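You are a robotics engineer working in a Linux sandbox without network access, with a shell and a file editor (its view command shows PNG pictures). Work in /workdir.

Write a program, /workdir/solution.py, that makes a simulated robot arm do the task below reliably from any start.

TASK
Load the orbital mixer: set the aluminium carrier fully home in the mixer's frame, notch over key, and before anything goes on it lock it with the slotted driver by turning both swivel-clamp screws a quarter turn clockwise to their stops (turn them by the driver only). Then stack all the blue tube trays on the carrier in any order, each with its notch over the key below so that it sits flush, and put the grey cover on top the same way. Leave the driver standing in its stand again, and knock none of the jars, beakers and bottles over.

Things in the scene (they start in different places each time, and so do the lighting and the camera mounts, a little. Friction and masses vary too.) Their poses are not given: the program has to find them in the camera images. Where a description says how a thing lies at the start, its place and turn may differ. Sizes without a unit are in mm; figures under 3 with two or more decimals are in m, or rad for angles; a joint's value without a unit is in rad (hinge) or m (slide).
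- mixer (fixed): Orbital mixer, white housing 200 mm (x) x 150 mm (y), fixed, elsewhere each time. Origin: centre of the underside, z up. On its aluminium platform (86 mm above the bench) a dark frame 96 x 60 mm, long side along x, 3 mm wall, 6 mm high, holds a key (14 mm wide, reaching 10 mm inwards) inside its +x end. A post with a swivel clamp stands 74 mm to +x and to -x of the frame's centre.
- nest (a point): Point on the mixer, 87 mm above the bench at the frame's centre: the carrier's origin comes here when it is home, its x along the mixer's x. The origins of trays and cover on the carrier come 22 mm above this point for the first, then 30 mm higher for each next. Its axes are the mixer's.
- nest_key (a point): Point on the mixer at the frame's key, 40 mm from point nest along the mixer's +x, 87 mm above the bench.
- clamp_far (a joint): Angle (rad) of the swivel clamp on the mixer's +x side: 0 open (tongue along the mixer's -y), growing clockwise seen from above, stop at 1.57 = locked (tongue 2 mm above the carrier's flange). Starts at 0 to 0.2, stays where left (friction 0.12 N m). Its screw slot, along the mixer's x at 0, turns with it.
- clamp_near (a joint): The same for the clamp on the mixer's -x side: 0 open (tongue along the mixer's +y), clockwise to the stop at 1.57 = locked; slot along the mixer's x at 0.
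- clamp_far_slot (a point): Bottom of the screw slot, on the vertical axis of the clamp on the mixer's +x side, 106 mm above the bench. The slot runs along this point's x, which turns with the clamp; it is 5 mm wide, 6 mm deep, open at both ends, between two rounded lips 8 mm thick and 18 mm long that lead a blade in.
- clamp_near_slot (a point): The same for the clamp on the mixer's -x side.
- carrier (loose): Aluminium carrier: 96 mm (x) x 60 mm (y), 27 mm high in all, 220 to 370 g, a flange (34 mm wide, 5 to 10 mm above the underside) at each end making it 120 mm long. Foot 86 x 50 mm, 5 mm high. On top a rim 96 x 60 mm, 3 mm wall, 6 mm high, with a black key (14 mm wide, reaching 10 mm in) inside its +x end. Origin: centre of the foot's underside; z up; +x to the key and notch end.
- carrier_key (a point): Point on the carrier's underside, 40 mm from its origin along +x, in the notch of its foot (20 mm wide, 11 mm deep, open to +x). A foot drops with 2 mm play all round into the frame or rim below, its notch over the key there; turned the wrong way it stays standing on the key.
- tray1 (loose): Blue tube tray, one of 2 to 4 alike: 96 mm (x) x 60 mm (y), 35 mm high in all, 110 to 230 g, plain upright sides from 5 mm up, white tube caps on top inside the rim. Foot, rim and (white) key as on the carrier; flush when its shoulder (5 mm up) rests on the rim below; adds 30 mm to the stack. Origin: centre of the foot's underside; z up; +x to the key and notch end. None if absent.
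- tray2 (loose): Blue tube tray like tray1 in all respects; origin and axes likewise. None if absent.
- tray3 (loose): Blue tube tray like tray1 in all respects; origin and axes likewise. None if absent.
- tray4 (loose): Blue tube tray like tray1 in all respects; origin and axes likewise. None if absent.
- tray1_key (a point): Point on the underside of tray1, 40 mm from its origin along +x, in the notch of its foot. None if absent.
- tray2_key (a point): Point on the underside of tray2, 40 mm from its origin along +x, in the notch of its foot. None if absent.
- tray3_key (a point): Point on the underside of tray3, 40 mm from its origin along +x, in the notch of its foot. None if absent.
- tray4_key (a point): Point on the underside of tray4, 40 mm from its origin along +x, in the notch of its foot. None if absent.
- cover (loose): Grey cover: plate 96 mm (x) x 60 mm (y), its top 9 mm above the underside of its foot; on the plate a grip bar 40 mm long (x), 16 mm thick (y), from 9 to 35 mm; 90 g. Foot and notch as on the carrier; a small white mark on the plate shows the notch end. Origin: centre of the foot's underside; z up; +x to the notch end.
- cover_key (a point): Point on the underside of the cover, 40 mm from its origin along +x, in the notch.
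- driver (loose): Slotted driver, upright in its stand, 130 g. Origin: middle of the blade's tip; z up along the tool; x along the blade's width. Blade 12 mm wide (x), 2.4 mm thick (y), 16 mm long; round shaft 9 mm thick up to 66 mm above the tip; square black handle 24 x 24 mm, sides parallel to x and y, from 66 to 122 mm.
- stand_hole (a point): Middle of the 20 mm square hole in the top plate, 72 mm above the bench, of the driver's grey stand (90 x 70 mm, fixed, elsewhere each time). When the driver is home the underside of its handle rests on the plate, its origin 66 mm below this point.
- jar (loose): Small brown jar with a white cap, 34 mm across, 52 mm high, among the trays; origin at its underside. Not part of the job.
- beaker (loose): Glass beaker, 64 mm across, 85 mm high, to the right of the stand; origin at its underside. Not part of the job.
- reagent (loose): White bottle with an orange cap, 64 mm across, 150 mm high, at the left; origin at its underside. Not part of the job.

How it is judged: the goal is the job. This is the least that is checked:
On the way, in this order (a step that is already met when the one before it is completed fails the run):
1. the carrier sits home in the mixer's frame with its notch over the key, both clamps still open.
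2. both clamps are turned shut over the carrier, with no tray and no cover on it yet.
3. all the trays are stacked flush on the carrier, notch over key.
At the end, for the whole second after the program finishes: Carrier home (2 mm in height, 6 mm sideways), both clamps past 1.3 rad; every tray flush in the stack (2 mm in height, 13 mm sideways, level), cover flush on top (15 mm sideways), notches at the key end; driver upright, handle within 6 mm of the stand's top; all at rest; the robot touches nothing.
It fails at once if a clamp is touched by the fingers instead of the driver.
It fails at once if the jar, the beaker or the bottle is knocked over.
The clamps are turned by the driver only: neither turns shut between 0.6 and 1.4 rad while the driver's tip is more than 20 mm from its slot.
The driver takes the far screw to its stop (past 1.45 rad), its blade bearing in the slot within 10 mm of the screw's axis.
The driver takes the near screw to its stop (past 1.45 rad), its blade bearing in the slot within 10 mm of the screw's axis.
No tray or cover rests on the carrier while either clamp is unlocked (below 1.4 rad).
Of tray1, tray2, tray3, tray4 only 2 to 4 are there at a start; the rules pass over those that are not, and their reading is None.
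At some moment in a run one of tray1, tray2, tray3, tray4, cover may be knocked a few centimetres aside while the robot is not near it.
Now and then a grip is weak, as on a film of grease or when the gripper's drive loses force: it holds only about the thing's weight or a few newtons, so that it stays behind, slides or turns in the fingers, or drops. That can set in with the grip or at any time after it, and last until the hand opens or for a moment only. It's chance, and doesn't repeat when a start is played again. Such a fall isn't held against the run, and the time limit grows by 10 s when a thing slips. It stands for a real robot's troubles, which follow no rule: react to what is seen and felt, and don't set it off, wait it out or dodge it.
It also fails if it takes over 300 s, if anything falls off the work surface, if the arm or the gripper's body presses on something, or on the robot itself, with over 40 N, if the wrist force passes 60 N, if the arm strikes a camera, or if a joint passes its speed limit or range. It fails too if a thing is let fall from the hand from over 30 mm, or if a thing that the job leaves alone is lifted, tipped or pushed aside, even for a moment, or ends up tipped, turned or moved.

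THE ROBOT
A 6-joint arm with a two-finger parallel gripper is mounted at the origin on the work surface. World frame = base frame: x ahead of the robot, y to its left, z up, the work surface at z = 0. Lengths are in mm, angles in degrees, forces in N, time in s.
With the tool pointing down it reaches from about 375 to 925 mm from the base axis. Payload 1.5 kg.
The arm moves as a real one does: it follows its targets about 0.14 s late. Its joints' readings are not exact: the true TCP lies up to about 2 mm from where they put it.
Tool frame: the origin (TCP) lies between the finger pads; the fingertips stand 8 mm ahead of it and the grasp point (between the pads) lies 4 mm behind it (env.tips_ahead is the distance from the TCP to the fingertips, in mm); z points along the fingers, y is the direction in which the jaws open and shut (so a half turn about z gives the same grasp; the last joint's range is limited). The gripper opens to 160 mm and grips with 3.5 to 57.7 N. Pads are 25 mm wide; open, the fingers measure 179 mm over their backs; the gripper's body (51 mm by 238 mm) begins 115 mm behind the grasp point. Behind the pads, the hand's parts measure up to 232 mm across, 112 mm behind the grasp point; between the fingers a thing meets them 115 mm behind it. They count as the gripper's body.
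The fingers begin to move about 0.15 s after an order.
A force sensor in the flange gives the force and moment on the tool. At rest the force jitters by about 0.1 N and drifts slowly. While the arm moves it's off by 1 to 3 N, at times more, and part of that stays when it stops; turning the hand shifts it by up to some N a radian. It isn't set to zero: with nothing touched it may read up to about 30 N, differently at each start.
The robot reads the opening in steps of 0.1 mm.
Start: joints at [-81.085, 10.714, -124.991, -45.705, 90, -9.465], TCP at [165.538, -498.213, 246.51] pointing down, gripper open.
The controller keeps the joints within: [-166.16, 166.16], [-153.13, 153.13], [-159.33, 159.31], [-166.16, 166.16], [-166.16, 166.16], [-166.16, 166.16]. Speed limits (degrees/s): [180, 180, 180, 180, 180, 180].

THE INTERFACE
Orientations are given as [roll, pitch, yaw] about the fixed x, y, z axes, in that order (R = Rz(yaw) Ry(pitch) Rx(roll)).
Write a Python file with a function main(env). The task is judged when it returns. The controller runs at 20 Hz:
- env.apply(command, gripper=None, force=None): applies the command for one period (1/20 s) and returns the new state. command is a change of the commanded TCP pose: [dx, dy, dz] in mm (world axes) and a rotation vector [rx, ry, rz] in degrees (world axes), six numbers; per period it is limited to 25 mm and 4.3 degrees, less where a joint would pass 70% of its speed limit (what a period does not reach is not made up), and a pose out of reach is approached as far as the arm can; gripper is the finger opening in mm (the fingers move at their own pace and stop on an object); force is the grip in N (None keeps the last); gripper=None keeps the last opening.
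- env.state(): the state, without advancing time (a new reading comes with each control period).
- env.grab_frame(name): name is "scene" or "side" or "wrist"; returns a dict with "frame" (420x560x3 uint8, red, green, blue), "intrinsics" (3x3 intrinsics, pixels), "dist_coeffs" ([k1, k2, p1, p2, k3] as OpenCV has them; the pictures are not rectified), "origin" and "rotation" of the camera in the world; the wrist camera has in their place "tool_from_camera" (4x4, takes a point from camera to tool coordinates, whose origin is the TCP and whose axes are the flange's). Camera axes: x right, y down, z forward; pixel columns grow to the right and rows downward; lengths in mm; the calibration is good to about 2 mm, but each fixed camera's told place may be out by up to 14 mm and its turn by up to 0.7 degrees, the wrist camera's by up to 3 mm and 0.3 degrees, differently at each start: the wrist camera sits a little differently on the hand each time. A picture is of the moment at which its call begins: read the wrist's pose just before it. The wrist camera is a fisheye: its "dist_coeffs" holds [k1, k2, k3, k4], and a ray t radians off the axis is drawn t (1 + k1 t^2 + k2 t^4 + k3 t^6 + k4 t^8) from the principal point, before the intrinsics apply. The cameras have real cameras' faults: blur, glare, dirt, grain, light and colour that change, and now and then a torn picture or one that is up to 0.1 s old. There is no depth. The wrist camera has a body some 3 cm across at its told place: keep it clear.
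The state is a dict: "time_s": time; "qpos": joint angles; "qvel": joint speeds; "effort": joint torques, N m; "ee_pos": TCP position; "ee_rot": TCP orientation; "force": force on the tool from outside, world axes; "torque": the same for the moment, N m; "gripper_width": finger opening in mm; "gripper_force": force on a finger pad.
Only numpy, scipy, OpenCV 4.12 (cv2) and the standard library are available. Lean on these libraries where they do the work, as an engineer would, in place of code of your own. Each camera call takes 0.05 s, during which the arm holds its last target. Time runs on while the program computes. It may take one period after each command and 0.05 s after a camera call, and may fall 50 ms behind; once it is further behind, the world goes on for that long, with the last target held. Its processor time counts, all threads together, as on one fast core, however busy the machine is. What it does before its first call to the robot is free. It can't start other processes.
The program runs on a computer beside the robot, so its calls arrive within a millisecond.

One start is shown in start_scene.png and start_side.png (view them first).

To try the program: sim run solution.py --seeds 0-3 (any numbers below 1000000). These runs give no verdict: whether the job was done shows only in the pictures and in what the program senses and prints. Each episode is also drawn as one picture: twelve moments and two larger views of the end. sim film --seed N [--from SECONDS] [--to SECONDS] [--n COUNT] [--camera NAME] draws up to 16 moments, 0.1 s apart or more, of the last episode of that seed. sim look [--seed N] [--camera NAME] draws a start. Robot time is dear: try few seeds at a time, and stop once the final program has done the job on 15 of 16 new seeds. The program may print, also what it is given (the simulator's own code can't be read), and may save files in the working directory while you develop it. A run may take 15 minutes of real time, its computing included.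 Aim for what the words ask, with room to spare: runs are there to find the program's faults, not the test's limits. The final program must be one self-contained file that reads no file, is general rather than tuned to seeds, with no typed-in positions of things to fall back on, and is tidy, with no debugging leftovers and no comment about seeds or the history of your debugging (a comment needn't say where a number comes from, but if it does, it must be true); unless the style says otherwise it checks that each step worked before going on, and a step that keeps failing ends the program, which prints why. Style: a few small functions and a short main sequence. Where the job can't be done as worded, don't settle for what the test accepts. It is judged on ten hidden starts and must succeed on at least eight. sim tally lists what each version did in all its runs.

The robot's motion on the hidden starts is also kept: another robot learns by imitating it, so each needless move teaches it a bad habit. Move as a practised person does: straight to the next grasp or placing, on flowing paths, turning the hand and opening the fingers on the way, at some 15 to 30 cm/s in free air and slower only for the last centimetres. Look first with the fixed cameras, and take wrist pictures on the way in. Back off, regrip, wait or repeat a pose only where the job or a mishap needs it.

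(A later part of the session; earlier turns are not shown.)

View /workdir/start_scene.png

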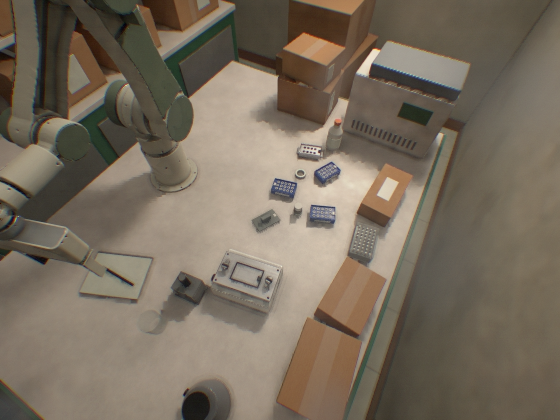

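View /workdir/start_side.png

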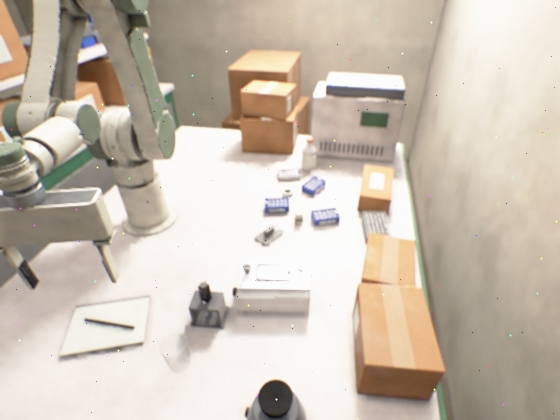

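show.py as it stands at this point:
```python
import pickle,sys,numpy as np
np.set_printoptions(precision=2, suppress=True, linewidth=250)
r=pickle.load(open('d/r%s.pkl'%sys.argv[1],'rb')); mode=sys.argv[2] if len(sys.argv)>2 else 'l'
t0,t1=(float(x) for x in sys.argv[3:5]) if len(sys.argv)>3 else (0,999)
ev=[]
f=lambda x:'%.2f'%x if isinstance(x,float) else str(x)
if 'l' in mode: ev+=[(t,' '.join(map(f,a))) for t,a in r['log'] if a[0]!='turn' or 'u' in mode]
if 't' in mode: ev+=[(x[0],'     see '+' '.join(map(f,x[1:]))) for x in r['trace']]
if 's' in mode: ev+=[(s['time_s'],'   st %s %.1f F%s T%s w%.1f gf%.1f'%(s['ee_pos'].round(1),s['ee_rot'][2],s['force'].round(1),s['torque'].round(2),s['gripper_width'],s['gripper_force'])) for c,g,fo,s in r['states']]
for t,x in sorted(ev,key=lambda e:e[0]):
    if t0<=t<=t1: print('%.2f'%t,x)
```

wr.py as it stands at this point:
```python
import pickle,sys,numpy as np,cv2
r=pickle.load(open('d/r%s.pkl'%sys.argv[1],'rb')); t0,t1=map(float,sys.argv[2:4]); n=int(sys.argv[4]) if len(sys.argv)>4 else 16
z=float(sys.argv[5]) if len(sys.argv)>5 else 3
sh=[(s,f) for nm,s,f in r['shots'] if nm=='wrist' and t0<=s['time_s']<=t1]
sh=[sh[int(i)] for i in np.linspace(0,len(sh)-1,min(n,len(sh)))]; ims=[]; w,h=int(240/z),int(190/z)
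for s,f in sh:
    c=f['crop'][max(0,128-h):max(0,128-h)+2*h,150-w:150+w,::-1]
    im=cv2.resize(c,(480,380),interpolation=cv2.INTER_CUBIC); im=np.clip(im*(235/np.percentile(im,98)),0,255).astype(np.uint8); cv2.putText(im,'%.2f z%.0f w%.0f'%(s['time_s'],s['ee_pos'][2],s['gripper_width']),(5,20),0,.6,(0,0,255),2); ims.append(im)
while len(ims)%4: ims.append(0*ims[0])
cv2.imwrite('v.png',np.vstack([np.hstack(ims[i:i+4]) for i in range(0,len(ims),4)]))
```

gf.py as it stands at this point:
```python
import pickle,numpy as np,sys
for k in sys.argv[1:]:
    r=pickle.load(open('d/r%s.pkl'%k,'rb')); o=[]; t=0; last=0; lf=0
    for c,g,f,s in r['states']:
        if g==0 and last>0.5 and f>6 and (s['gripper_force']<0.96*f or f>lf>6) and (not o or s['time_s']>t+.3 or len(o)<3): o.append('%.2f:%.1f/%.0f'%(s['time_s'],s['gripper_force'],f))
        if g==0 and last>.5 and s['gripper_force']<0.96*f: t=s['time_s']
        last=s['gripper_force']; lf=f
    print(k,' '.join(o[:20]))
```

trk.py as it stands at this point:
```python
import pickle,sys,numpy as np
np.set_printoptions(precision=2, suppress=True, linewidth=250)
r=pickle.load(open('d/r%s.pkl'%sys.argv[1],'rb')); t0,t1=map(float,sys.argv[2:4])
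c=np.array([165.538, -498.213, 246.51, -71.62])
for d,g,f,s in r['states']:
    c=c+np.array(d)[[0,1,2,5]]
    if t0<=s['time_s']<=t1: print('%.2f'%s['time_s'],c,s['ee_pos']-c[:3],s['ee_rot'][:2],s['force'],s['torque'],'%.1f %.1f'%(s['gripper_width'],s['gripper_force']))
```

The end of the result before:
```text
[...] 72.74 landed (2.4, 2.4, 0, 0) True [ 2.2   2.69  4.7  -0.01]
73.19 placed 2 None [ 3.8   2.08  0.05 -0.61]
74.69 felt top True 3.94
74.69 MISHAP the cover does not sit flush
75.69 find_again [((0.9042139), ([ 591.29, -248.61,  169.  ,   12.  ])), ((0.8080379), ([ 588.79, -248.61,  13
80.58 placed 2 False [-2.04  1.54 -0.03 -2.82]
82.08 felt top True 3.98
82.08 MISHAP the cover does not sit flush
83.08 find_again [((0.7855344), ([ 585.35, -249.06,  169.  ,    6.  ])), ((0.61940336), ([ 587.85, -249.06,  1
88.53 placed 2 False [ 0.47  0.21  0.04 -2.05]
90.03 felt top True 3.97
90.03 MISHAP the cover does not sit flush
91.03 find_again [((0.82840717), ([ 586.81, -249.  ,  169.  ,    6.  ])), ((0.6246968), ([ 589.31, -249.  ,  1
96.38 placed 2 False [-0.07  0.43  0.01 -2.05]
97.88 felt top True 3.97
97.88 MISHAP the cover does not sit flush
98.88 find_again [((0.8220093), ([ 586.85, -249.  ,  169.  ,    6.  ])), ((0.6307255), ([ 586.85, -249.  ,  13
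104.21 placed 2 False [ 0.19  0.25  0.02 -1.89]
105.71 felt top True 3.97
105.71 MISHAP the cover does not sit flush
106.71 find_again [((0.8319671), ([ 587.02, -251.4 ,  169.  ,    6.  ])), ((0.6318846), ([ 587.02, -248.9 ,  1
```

```bash
cd /workdir && python3 show.py 42 lt 35 50.5 | cut -c1-170;  python3 show.py 42 l 0 1; python3 wr.py 42 43 64 16 3.2; cp v.png v0.png; python3 wr.py 45 46 76 16 3.2
```

View /workdir/v0.png

View /workdir/v.png

```text
35.17 driver home [ 0.52 -0.73 -0.03  0.  ]
35.47 grip tray [628.58 -61.26   0.    48.  ] (np.float64(88.85315815737641), array([ 0.,  0., 18.,  0.]), 60, np.float64(41.99498596686789))
36.82      see tray False 0.8092563 0.53 [627.53 -61.3    1.96  47.67] True
36.82      see cover False 0.924207 0.84 [470.42 -41.5    7.25 -33.07] True
37.02      see tray False 0.7987336 0.53 [628.83 -60.42   1.53  48.24] True
37.02      see cover False 0.9400352 0.82 [470.04 -36.34  -0.18 -32.86] True
37.22      see tray False 0.8079138 0.59 [628.89 -60.41   2.34  48.05] True
37.22      see cover False 0.9442253 0.87 [473.08 -38.79   8.31 -34.21] True
37.42      see tray False 0.81535053 0.60 [628.96 -60.81   3.71  48.3 ] True
37.42      see cover False 0.9168859 0.89 [472.94 -37.06   6.83 -34.32] True
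37.62      see tray False 0.81456065 0.68 [629.11 -60.57   2.74  47.66] True
37.62      see cover False 0.9100231 0.92 [473.63 -35.93   7.05 -34.56] True
37.82      see tray False 0.8404211 0.69 [629.16 -60.36   2.91  47.76] True
38.02      see tray False 0.86215734 0.76 [629.25 -60.3    1.94  47.76] True
38.72 at grip tray [-0.45  0.67  0.69  0.06] [629.   -60.55   0.11  47.84] [-0.08  0.91 -0.12 -0.05  0.02  0.7 ]
39.12      see tray True 0.80776453 0.70 [ -1.11  -0.25 -18.95  -0.31] True
39.32      see tray True 0.80544007 0.70 [ -1.08  -0.15 -18.78  -0.3 ] True
39.52      see tray True 0.8076004 0.70 [ -1.16  -0.13 -18.83  -0.35] True
39.72      see tray True 0.81340265 0.69 [ -1.07  -0.17 -18.72  -0.36] True
39.92      see tray True 0.81591094 0.68 [ -1.04  -0.17 -18.67  -0.38] True
40.12      see tray True 0.8109823 0.67 [ -0.72  -0.07 -18.    -0.49] True
40.32      see tray True 0.8005831 0.70 [ -0.75  -0.16 -18.15  -0.36] True
40.52      see tray True 0.8049463 0.68 [ -0.77  -0.14 -18.58  -0.35] True
40.72      see tray True 0.8336632 0.66 [ -0.68  -0.06 -18.53  -0.51] True
40.92      see tray True 0.84668255 0.66 [ -0.93  -0.07 -19.06  -0.64] True
41.17 above [ 0.64  0.55 16.38  0.05] held [ -0.78  -0.08 -18.67  -0.51] False below [ 593.53 -248.18   87.      5.07] [-0.14  0.74 -0.07 -0.06  0.02  0.7 ]
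41.92 landed None True [ 0.12  0.    0.15 -0.01]
42.02      see tray False 0.7720007 0.68 [ 594.09 -248.82  108.57    5.1 ] True
42.22 placed 2 True [ 0.5  -0.66 -0.07  0.12]
42.22 grip tray [475.47 119.35   0.    18.  ] (np.float64(28.8646539635536), array([ 0.,  0., 18.,  0.]), 60, np.float64(31.18256652332373))
42.22      see tray False 0.80411386 0.66 [ 593.82 -248.79  108.28    5.29] True
43.27      see cover False 0.9208207 0.89 [472.99 -38.69   3.73 -33.64] True
43.67      see cover False 0.92402303 0.87 [471.08 -36.46   1.92 -35.54] True
43.88      see tray False 0.8370743 0.59 [475.76 120.92   0.76  17.57] True
43.88      see cover False 0.9112265 0.85 [475.06 -33.95  18.31 -34.65] True
44.08      see tray False 0.8520048 0.61 [476.62 121.26   2.99  17.13] True
44.08      see cover False 0.8392059 0.87 [475.35 -29.94  22.28 -34.25] True
44.27      see tray False 0.86852664 0.69 [476.88 121.3    6.34  16.66] True
44.27      see cover False 0.8196816 0.85 [474.36 -26.13  24.42 -33.62] True
44.48      see tray False 0.8860837 0.71 [476.44 121.38   3.4   17.69] True
44.67      see tray False 0.8894323 0.67 [475.95 121.45   0.87  17.61] True
45.38 at grip tray [0.39 0.7  1.47 0.05] [475.84 121.42   0.06  17.52] [ 0.    0.71 -0.09 -0.07  0.    0.69]
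45.77      see tray True 0.8386598 0.72 [ -1.61  -0.25 -19.1   -0.13] True
45.98      see tray True 0.84133184 0.73 [ -1.68  -0.18 -19.08  -0.11] True
46.17      see tray True 0.8400616 0.72 [ -1.63  -0.18 -19.1   -0.1 ] True
47.12      see tray True 0.84332526 0.73 [ -1.09  -0.03 -18.3   -0.38] True
47.12      see tray False 0.6899863 0.57 [ 594.45 -248.39  109.09    4.75] True
47.33      see tray True 0.84785414 0.74 [ -1.56  -0.13 -19.2   -0.19] True
47.33      see tray False 0.6933769 0.59 [ 594.63 -254.91  113.71    5.21] True
47.52      see tray True 0.8473004 0.75 [ -1.42  -0.12 -18.97  -0.16] True
47.52      see tray False 0.81556714 0.59 [ 594.79 -246.89  111.15    5.25] True
47.73      see tray True 0.8249135 0.73 [ -1.29  -0.18 -18.6   -0.3 ] True
47.73      see tray False 0.4884937 0.64 [ 598.59 -262.55  108.91    4.8 ] False
47.92      see tray True 0.7780012 0.72 [ -1.23  -0.08 -18.39  -0.22] True
47.92      see tray False 0.7367769 0.70 [ 596.81 -257.7   108.22    4.84] True
48.12      see tray True 0.7835317 0.67 [ -0.68  -0.06 -18.14  -0.05] True
48.48 above [-1.94  1.86 13.7   0.02] held [ -1.07  -0.09 -19.28  -0.14] False below [ 597.   -257.57  108.96    4.95] [-0.07  0.53  0.21 -0.09  0.05  0.64]
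49.02 landed None True [ 1.21 -0.32  4.48  0.02]
49.02      see tray True 0.8152554 0.68 [ -1.33  -0.18 -19.48  -0.25] True
49.02      see tray True 0.7925354 0.68 [ -1.34  -0.16 -19.42  -0.35] True
49.02      see tray True 0.7929069 0.69 [ -1.25  -0.2  -19.19  -0.28] True
50.38 landed (-2.4, 0.0, 0, 0) True [-1.61 -0.79  4.44 -0.02]
50.38      see tray True 0.8049842 0.67 [ -0.49   0.02 -17.91  -0.32] True
50.38      see tray True 0.8024224 0.70 [ -0.71  -0.02 -18.39  -0.32] True
50.38      see tray True 0.8049689 0.69 [ -0.81  -0.12 -18.62  -0.27] True
0.00 [('nest', array([ 602.5, -250. ,   87. ,    6. ])), ('carrier', array([400., 340.,   0., -42.])), ('tray', array([637.5, -62.5,   0. ,  48. ])), ('tray', array([560. , 367.5,   0. , 156. ])), ('tray', array([482.5, 120. ,   0. ,  18. ])), ('cover', array([477.5, -37.5,   0. , -36. ])), ('stand', array([ 415. , -387.5,    0. ,    9. ])), ('bottle', array([502.5, 477.5,   0. ,   0. ])), ('tape', array([560., 250.,   0.,   0.])), ('jar', array([560. ,  42.5,   0. ,   0. ]))]
```

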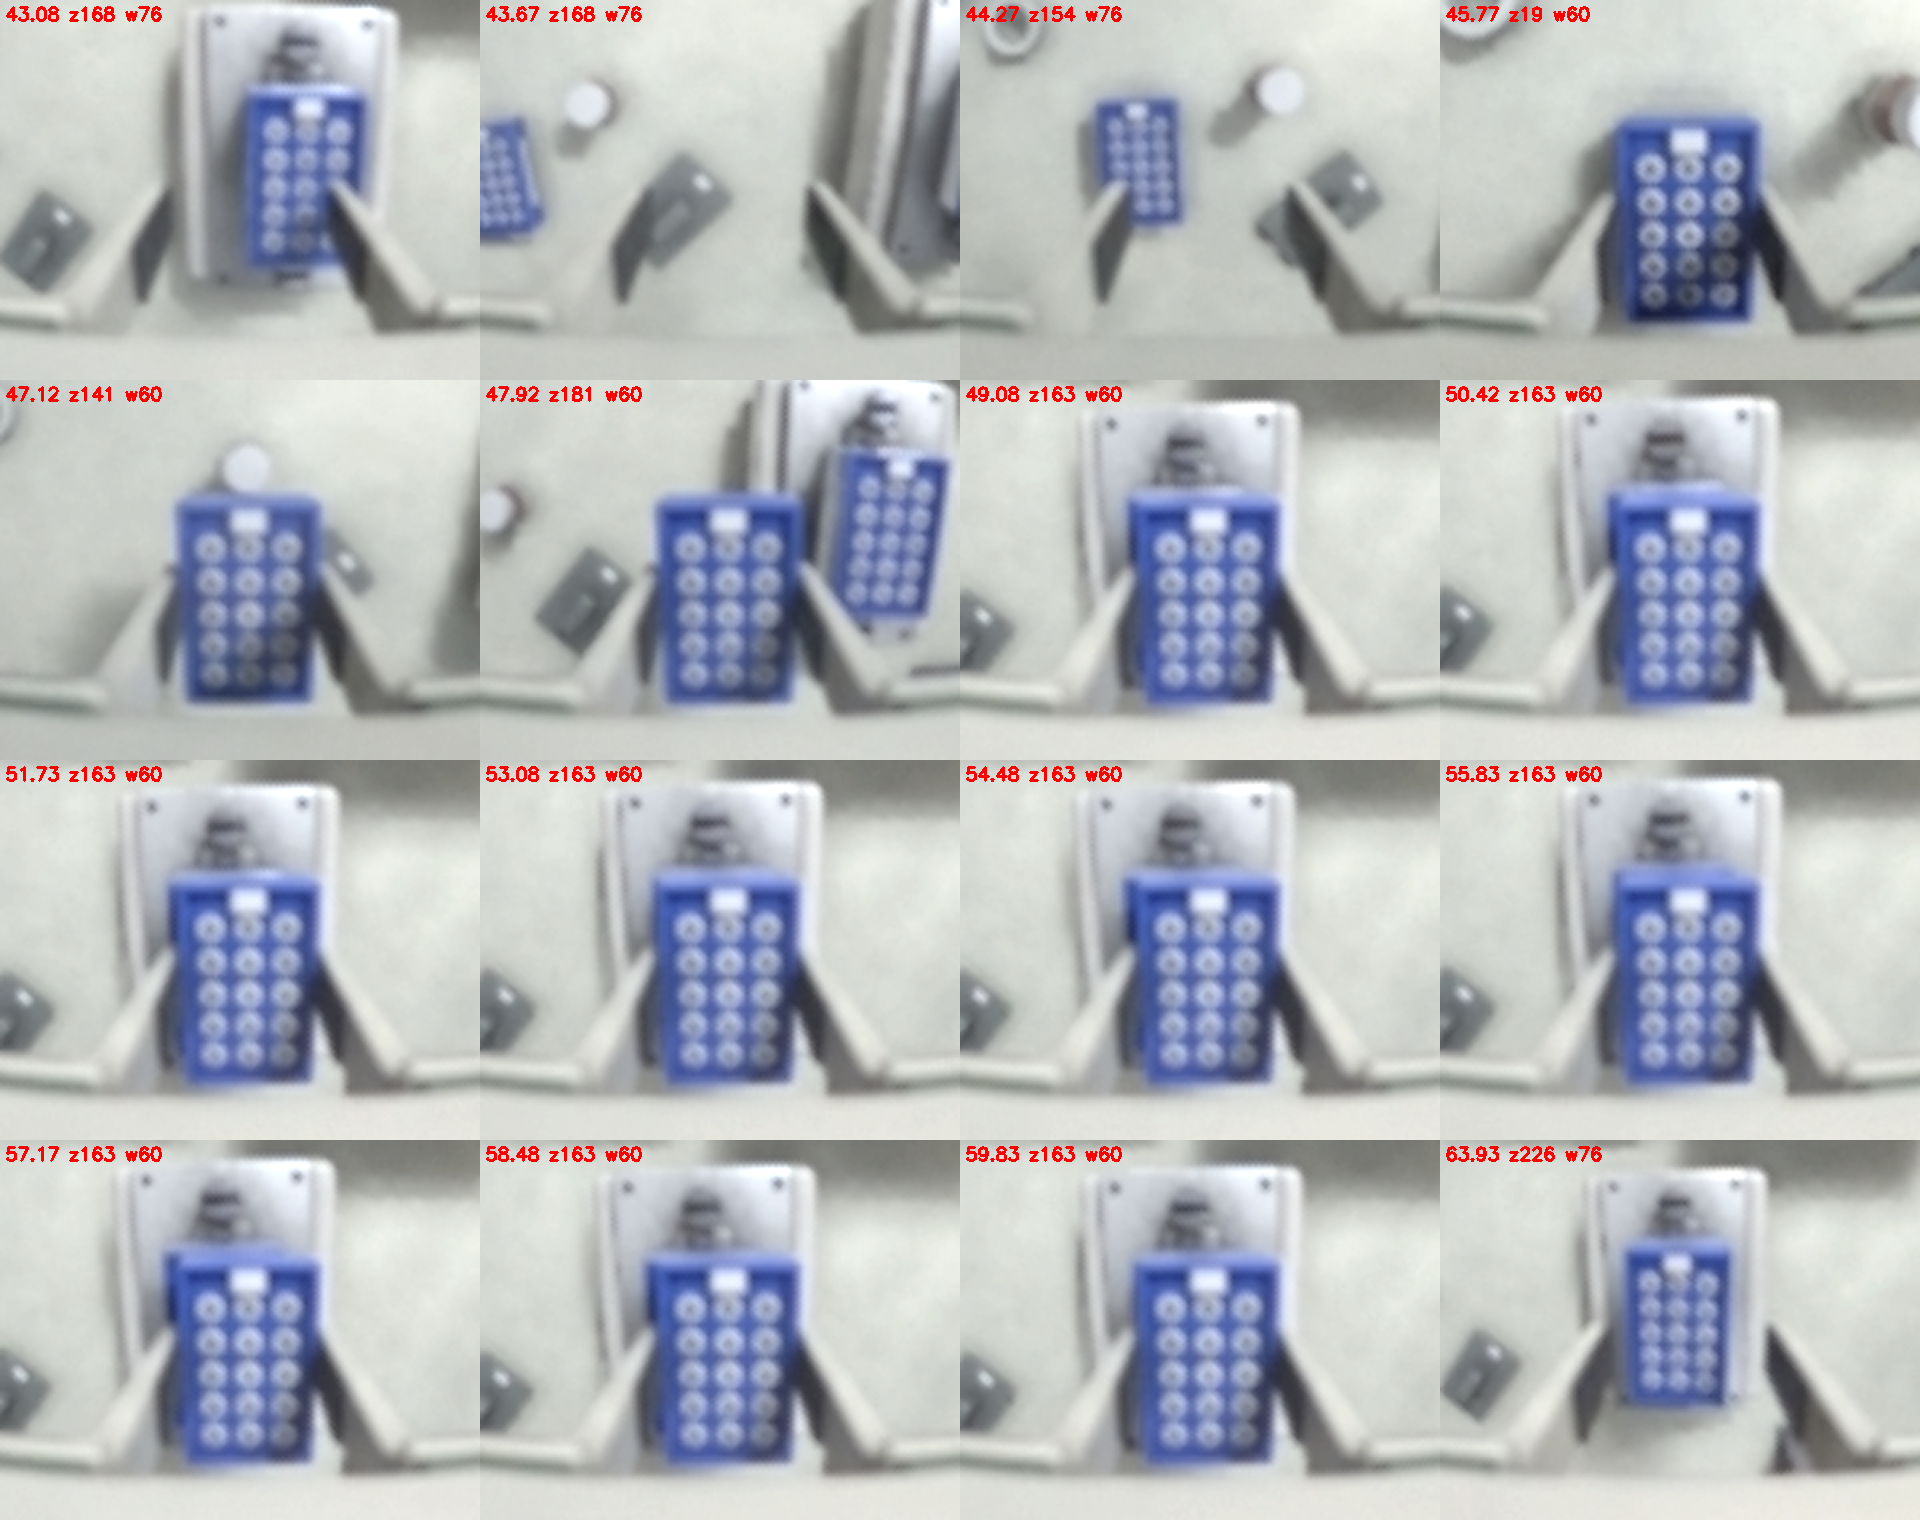

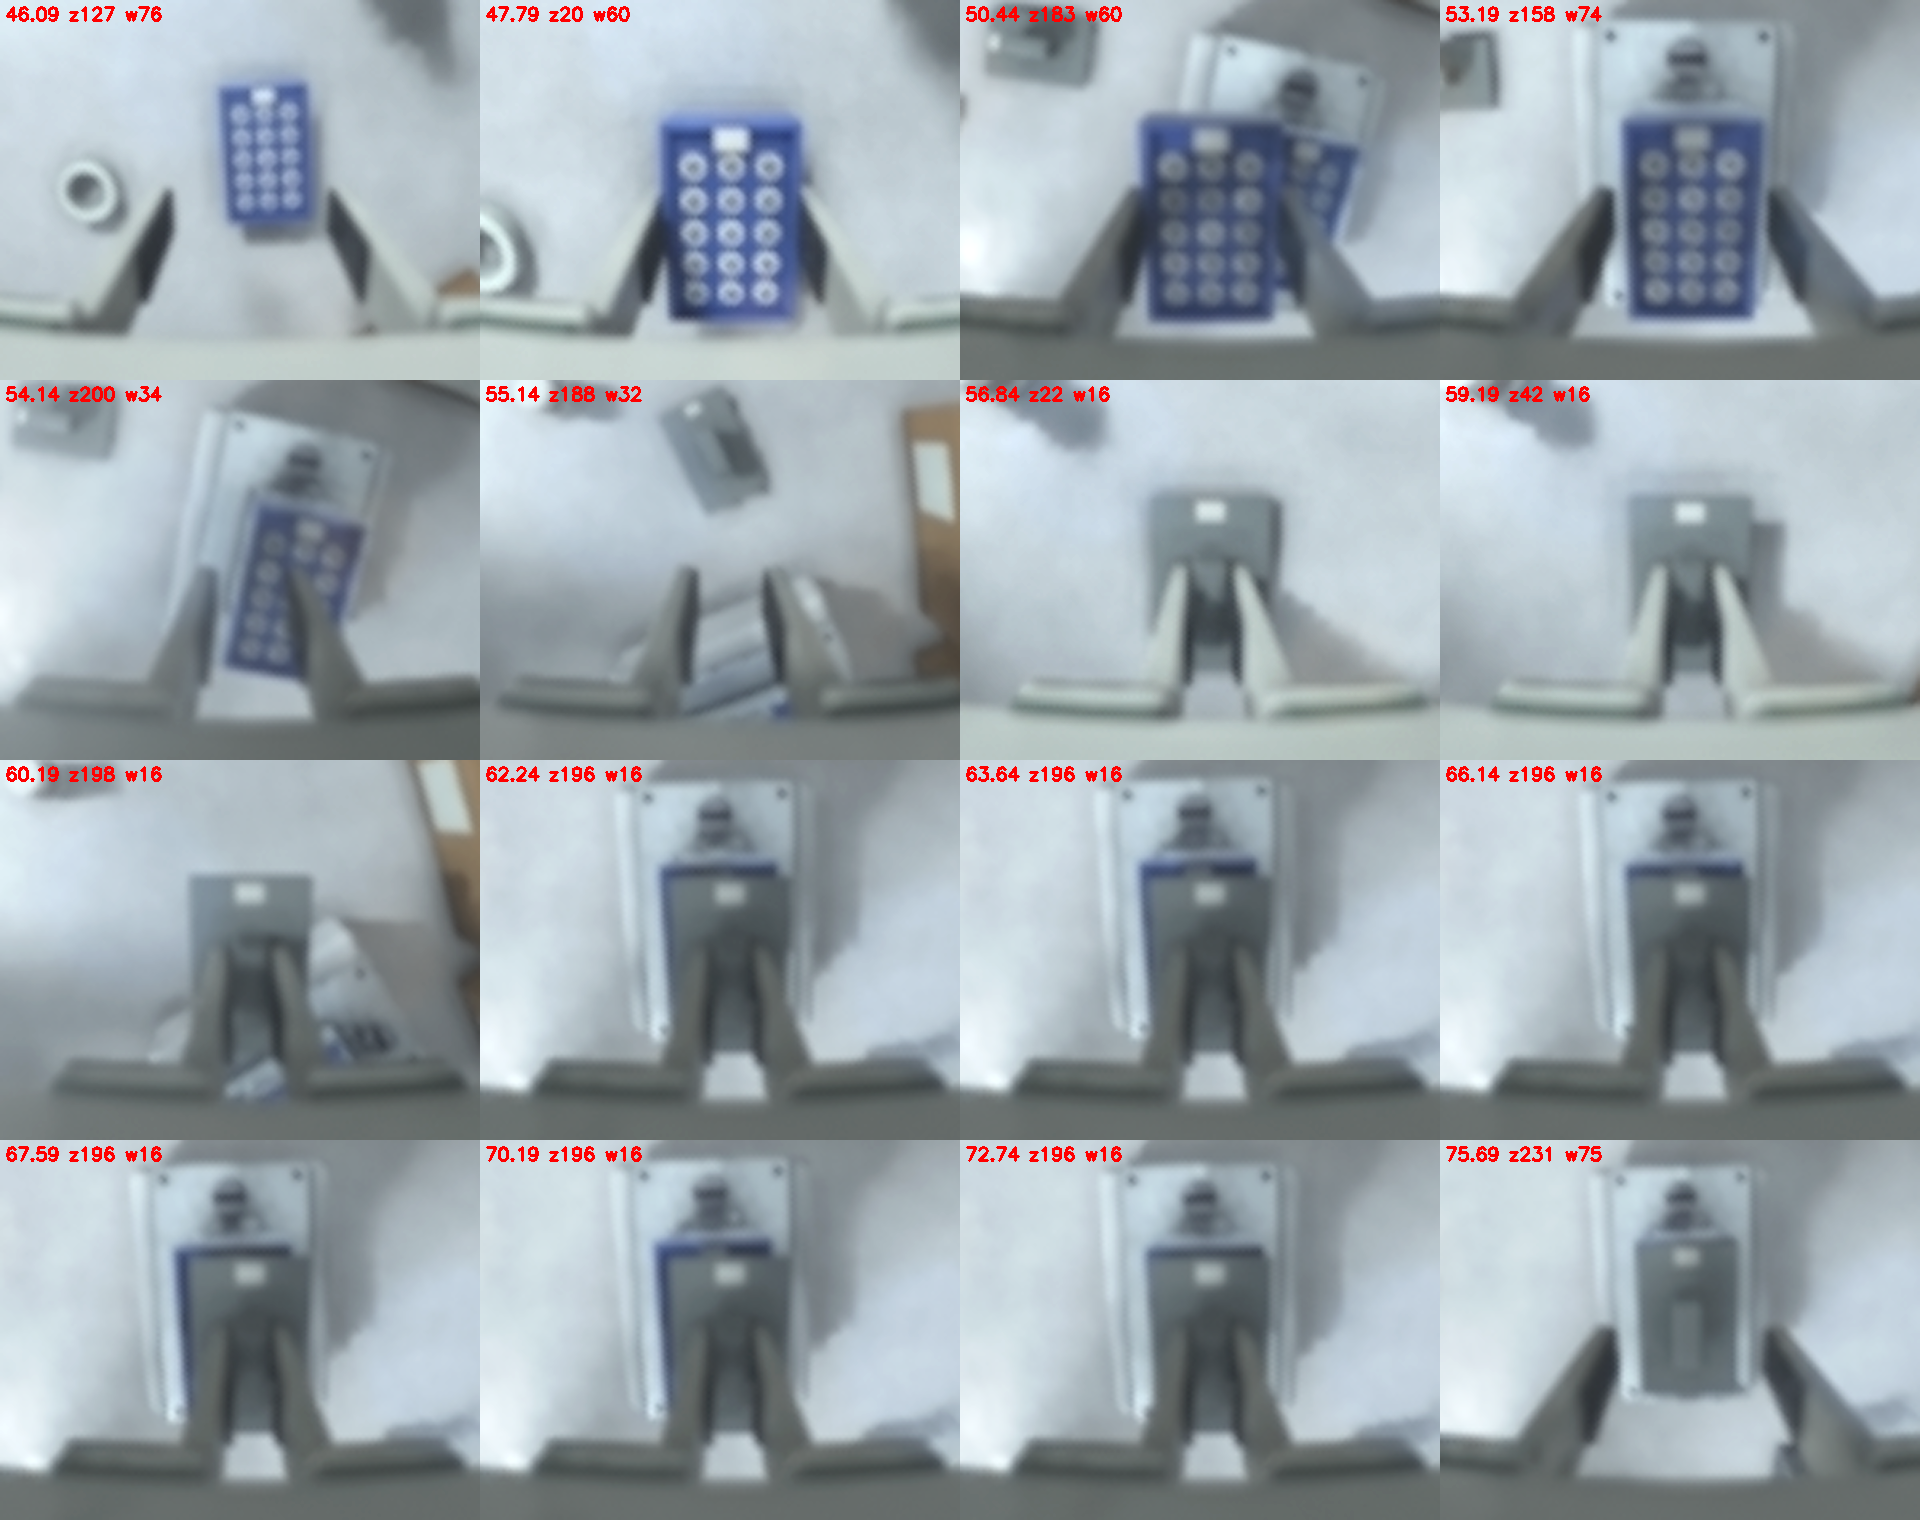

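```bash
cd /workdir && python3 show.py 45 lt 48 62.3 | cut -c1-190 | grep -v "cover False"; python3 gf.py 43 45 44 26; python3 show.py 43 lt 64.5 71 | cut -c1-190; python3 trk.py 43 69.3 70.8 | awk 'NR%3==0'
```

```text
49.64      see tray True 0.8179562 0.70 [  0.24  -0.   -17.78  -0.29] True
49.84      see tray True 0.7500599 0.67 [  0.15  -0.03 -18.16  -0.25] True
50.04      see tray True 0.78789175 0.72 [  0.27  -0.04 -17.94  -0.26] True
50.24      see tray True 0.7916579 0.76 [  0.03   0.06 -18.67  -0.38] True
50.44      see tray True 0.78888357 0.74 [ -0.05   0.13 -18.67  -0.22] True
50.84 above [-0.5   0.7  13.68  0.09] held [  0.08   0.02 -18.4   -0.29] False below [ 592.69 -246.82  108.91    9.46] [ 0.83  0.11 -1.02  0.1   0.02  0.57]
51.39 landed None True [ 1.14 -0.57  4.41  0.01]
51.39      see tray True 0.8444196 0.73 [ -0.67  -0.02 -19.52  -0.17] True
51.39      see tray True 0.8453268 0.73 [ -0.65  -0.02 -19.48  -0.21] True
51.39      see tray True 0.8421304 0.74 [ -0.84  -0.02 -19.69  -0.36] True
52.89 landed (-2.4, 0.0, 0, 0) True [-2.28 -0.45  1.16 -0.01]
53.04      see tray False 0.8009058 0.73 [ 589.99 -247.95  138.95    9.32] True
53.19 placed 2 True [-2.49 -0.65 -0.04 -0.14]
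53.19 grip cover [620.85 -27.18  -0.01 100.99] (np.float64(189.4424642404343), array([ 0.,  0., 21.,  0.]), 16, np.float64(81.61626920658858))
53.19      see tray False 0.84354484 0.72 [ 590.42 -247.82  137.96    9.29] True
56.44 at grip cover [-0.35 -0.15  0.88 -0.02] [622.09 -25.78   0.   102.79] [ 1.08  0.13 -1.27  0.11  0.01  0.57]
56.84      see cover True 0.86028886 0.76 [  1.12   0.06 -19.8   -0.8 ] True
57.04      see cover True 0.8571918 0.74 [  1.28  -0.17 -18.69  -0.3 ] True
57.14 REGRIP
58.59      see cover True 0.86369455 0.75 [  0.69  -0.6  -19.2    0.46] True
58.79      see cover True 0.8601069 0.74 [  0.83  -0.05 -18.65  -0.23] True
58.99      see cover True 0.7588884 0.74 [  0.71  -0.28 -18.7    0.2 ] True
59.19      see cover True 0.7902851 0.78 [  0.96   0.29 -17.47  -0.65] True
59.39      see cover True 0.8609459 0.83 [  0.68   0.16 -18.64  -0.46] True
59.59      see cover True 0.9113732 0.88 [  0.68   0.15 -18.54  -0.35] True
59.79      see cover True 0.92663753 0.92 [  0.64   0.32 -18.49  -0.53] True
59.99      see cover True 0.88834023 0.89 [  1.92   0.24 -11.12  -0.37] True
60.19      see cover True 0.86793745 0.87 [  1.34   0.23 -13.87  -0.4 ] True
60.39      see cover True 0.88364583 0.84 [  0.98   0.14 -15.83  -0.06] True
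60.59      see cover True 0.85880595 0.88 [  0.42   0.33 -18.53  -0.43] True
60.59      see tray False 0.8058645 0.60 [ 587.64 -250.71  141.77    7.64] True
60.79      see cover True 0.7544985 0.77 [  0.27  -0.55 -19.02   0.76] True
60.99      see cover True 0.68222815 0.62 [  0.48  -4.08 -22.29   6.03] True
61.29 above [-1.02  1.33 19.38  0.3 ] held [ -0.32  -0.   -21.82   0.  ] False below [ 587.21 -251.95  139.01    7.63] [ 1.03  0.13 -1.11  0.11  0.03  0.57]
62.24 landed None True [ 0.75 -0.54  4.85 -0.02]
62.24      see cover True 0.86921346 0.69 [  1.41   1.48 -21.62  -2.03] True
62.24      see cover True 0.8637366 0.75 [  1.74   1.63 -20.56  -2.01] True
62.24      see cover True 0.8533089 0.75 [  1.2    1.56 -21.62  -1.98] True
43 65.83:57.0/57
45 57.04:16.5/22 57.14:7.4/57 57.19:7.3/57 78.68:57.0/57 86.03:56.9/57 93.88:56.9/57 101.71:56.9/57
44 46.96:10.2/22 47.06:9.2/57 47.11:9.2/57
26 8.88:0.0/22 44.18:10.5/22 44.23:7.2/57
64.58      see cover True 0.89551604 0.84 [ -2.9   -0.63 -37.06  -0.04] True
64.78      see cover True 0.907135 0.86 [ -2.86  -0.74 -37.71   0.24] True
65.73      see cover True 0.92730457 0.91 [ -0.42   0.24 -17.86  -0.75] True
65.73      see tray False 0.63717556 0.56 [ 585.78 -226.95  170.47   11.2 ] True
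65.93      see cover True 0.8927014 0.89 [ -0.61   0.62 -17.34  -1.26] True
65.93      see tray False 0.6696588 0.63 [ 584.66 -226.83  169.44   10.88] True
66.13      see cover True 0.8402232 0.78 [ -1.05   0.67 -19.49  -1.53] True
66.13      see tray False 0.6999426 0.62 [ 584.32 -225.93  170.75   10.78] True
66.33      see cover True 0.8200692 0.81 [ -0.67   0.36 -18.02  -0.62] True
66.33      see tray False 0.70149004 0.66 [ 584.32 -225.28  172.11   10.47] True
66.53      see cover True 0.89843416 0.87 [ -0.79   0.39 -19.54  -0.32] True
66.53      see tray False 0.76244354 0.64 [ 590.77 -231.17  173.96   12.01] True
66.73      see cover True 0.84188056 0.77 [ -1.14  -1.35 -20.92   1.96] True
66.73      see tray False 0.7968656 0.68 [ 584.26 -226.03  171.13   10.75] True
66.93      see cover True 0.58092713 0.62 [ -1.55  -0.22 -34.64   0.19] False
67.13      see cover True 0.8086035 0.79 [ -3.99  -0.9  -45.68   0.61] True
67.33 above [ 1.08  1.76 27.97  0.68] held [ -2.33  -0.06 -37.07  -0.31] True below [ 584.36 -226.44  169.16   10.34] [-2.85 -0.13  0.61  0.12 -0.15  0.5 ]
67.33      see cover True 0.8448413 0.83 [ -3.11  -0.44 -41.47   0.06] True
70.43 landed None False [  0.93   0.15 -10.05  -0.05]
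70.53      see cover False 0.80752134 0.80 [ 586.95 -225.88  203.67   10.31] True
70.73 placed 2 False [ 1.96  0.07  0.04 -0.22]
70.73      see cover False 0.7775043 0.82 [ 587.39 -225.31  203.8     9.29] True
69.43 [ 587.61 -225.83  236.54   10.6 ] [ 0.01 -0.02  1.84] [180.  -0.] [ 0.9   3.61 -1.73] [-0.11 -0.   -0.11] 15.7 57.0
69.58 [ 587.61 -225.83  234.44   10.6 ] [ 0.02 -0.01  1.85] [180.  -0.] [ 1.14  3.14 -2.31] [-0.09 -0.01 -0.11] 15.7 57.0
69.73 [ 587.61 -225.83  232.34   10.6 ] [ 0.02 -0.01  1.84] [180.  -0.] [ 0.88  3.41 -2.16] [-0.11 -0.01 -0.11] 15.7 57.0
69.88 [ 587.61 -225.83  230.24   10.6 ] [ 0.02 -0.01  1.84] [180.  -0.] [ 1.14  3.86 -2.1 ] [-0.09  0.   -0.11] 15.7 57.0
70.03 [ 587.61 -225.83  228.14   10.6 ] [ 0.02 -0.02  1.84] [180.  -0.] [ 0.49  3.41 -2.33] [-0.09 -0.01 -0.12] 15.7 57.0
70.18 [ 587.61 -225.83  226.18   10.6 ] [ 0.02 -0.01  1.7 ] [180.  -0.] [ 0.62  3.2  -2.34] [-0.09 -0.01 -0.11] 15.7 57.0
70.33 [ 587.61 -225.83  226.07   10.6 ] [-0.17  0.08 -0.02] [-179.98    0.03] [ 0.45  3.27 -2.47] [-0.09 -0.01 -0.11] 15.7 57.0
70.48 [ 587.61 -225.83  226.07   10.6 ] [ 0.06 -0.04  0.08] [179.99  -0.01] [ 0.47  3.09 -2.18] [-0.1  -0.03 -0.1 ] 15.7 57.0
70.68 [ 587.61 -225.83  226.07   10.6 ] [ 0.32 -0.19  0.42] [179.96  -0.05] [ 0.87  3.09 -1.27] [-0.09 -0.03 -0.1 ] 27.2 0.0
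```

```bash
cd /workdir && python3 show.py 45 lt 10 13.5 | grep -v "True 0" | cut -c1-190; python3 show.py 45 lt 35 48 | cut -c1-190 | grep -v "cover False"
```

```text
10.03      see nest False 0.78748673 0.78 [ 591.08 -246.41   86.9     8.82] True
10.23      see nest False 0.79361665 0.79 [ 591.04 -245.38   87.95    8.65] True
10.43      see nest False 0.84415543 0.82 [ 590.7  -245.5    87.5     8.59] True
10.63      see nest False 0.8635057 0.84 [ 590.63 -245.11   87.8     8.76] True
11.23 above [-1.33  1.52 15.19  0.01] held [ -0.56   0.01 -17.59   0.16] False below [ 590.4  -245.21   86.99    8.97] [ 1.04 -0.2  -1.05  0.04  0.11  0.54]
12.08 landed None True [ 1.25 -0.5   0.04  0.01]
12.23      see carrier False 0.9058333 0.92 [ 591.99 -246.02   86.86    8.78] True
12.38 placed 2 True [ 1.32 -0.99 -0.01 -0.08]
12.38      see carrier False 0.897311 0.91 [ 591.7  -245.96   86.96    9.  ] True
35.03 grip tray [559.98 129.52   0.   -24.  ] (np.float64(64.73008615519115), array([ 0.,  0., 18.,  0.]), 60, np.float64(18.47695703845923))
37.13      see tray False 0.83634543 0.62 [560.77 126.86   2.85 -24.26] True
37.33      see tray False 0.8189949 0.60 [560.78 127.19   2.83 -24.48] True
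37.53      see tray False 0.8268045 0.63 [561.46 126.81   4.08 -23.82] True
37.73      see tray False 0.7986417 0.66 [561.83 126.84   7.37 -23.97] True
37.93      see tray False 0.83573353 0.69 [561.98 127.71   4.18 -23.79] True
38.13      see tray False 0.81446004 0.75 [561.9  128.61   2.4  -24.01] True
38.33      see tray False 0.8203882 0.75 [561.15 128.84  -0.38 -24.36] True
38.93 at grip tray [-0.5   0.16  0.93  0.02] [561.35 128.73   0.04 -24.14] [ 1.18 -0.14 -1.    0.06  0.12  0.54]
39.43      see tray True 0.77843016 0.72 [ -0.11  -0.04 -17.73  -0.06] True
39.63      see tray True 0.7713455 0.74 [ -0.14  -0.03 -17.98  -0.04] True
40.73      see tray True 0.80956864 0.77 [ -0.2    0.06 -18.4    0.03] True
40.73      see carrier False 0.839501 0.79 [ 592.4  -243.75   89.6     9.53] True
40.93      see tray True 0.831846 0.78 [  0.05   0.12 -17.96  -0.03] True
40.93      see carrier False 0.9015469 0.89 [ 591.94 -246.24   86.44   10.06] True
41.13      see tray True 0.7996445 0.79 [ -0.15   0.1  -18.52  -0.02] True
41.13      see carrier False 0.89017105 0.89 [ 592.08 -245.7    87.16    9.25] True
41.33      see tray True 0.8127921 0.78 [ -0.55   0.11 -19.6   -0.06] True
41.33      see carrier False 0.8747809 0.90 [ 591.79 -245.98   86.29    9.33] True
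41.53      see tray True 0.8137003 0.74 [ -0.75   0.18 -19.96  -0.02] True
41.88 above [-1.2   1.14 15.74 -0.12] held [ -0.5    0.06 -18.95  -0.04] False below [ 591.83 -245.96   87.01    9.43] [ 1.16  0.02 -1.01  0.08  0.11  0.55]
42.73 landed None True [ 1.15 -0.4  -0.04  0.02]
42.78      see tray False 0.75148344 0.74 [ 593.35 -246.63  108.49    9.45] True
42.98 placed 2 True [ 1.37 -0.93 -0.08  0.05]
42.98 grip tray [578.52 356.69   0.01 147.17] (np.float64(282.02274546711715), array([ 0.,  0., 18.,  0.]), 60, np.float64(58.28986825173156))
42.98      see tray False 0.7881619 0.76 [ 592.94 -246.83  108.11    9.5 ] True
45.09      see tray False 0.80983275 0.59 [576.41 361.2   -1.65 147.75] True
45.29      see tray False 0.7901161 0.60 [577.09 358.41   1.77 146.82] True
45.49      see tray False 0.80121934 0.60 [577.84 358.45   0.21 147.71] True
45.69      see tray False 0.8595731 0.67 [577.99 357.88   2.31 147.28] True
45.89      see tray False 0.87719953 0.62 [578.18 357.91   2.22 147.06] True
46.09      see tray False 0.8762039 0.67 [577.48 358.66  -1.08 146.5 ] True
46.29      see tray False 0.9077712 0.66 [577.27 358.41   0.76 146.9 ] True
46.49      see tray False 0.9233085 0.68 [577.98 358.14  -0.12 147.38] True
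47.09 at grip tray [-0.51 -0.25  0.4  -0.01] [577.79 358.25   0.05 147.08] [ 0.83  0.1  -1.01  0.1   0.02  0.57]
47.59      see tray True 0.87522376 0.75 [ -0.56  -0.02 -19.68  -0.24] True
47.79      see tray True 0.8768783 0.76 [ -0.55  -0.01 -19.56  -0.22] True
```

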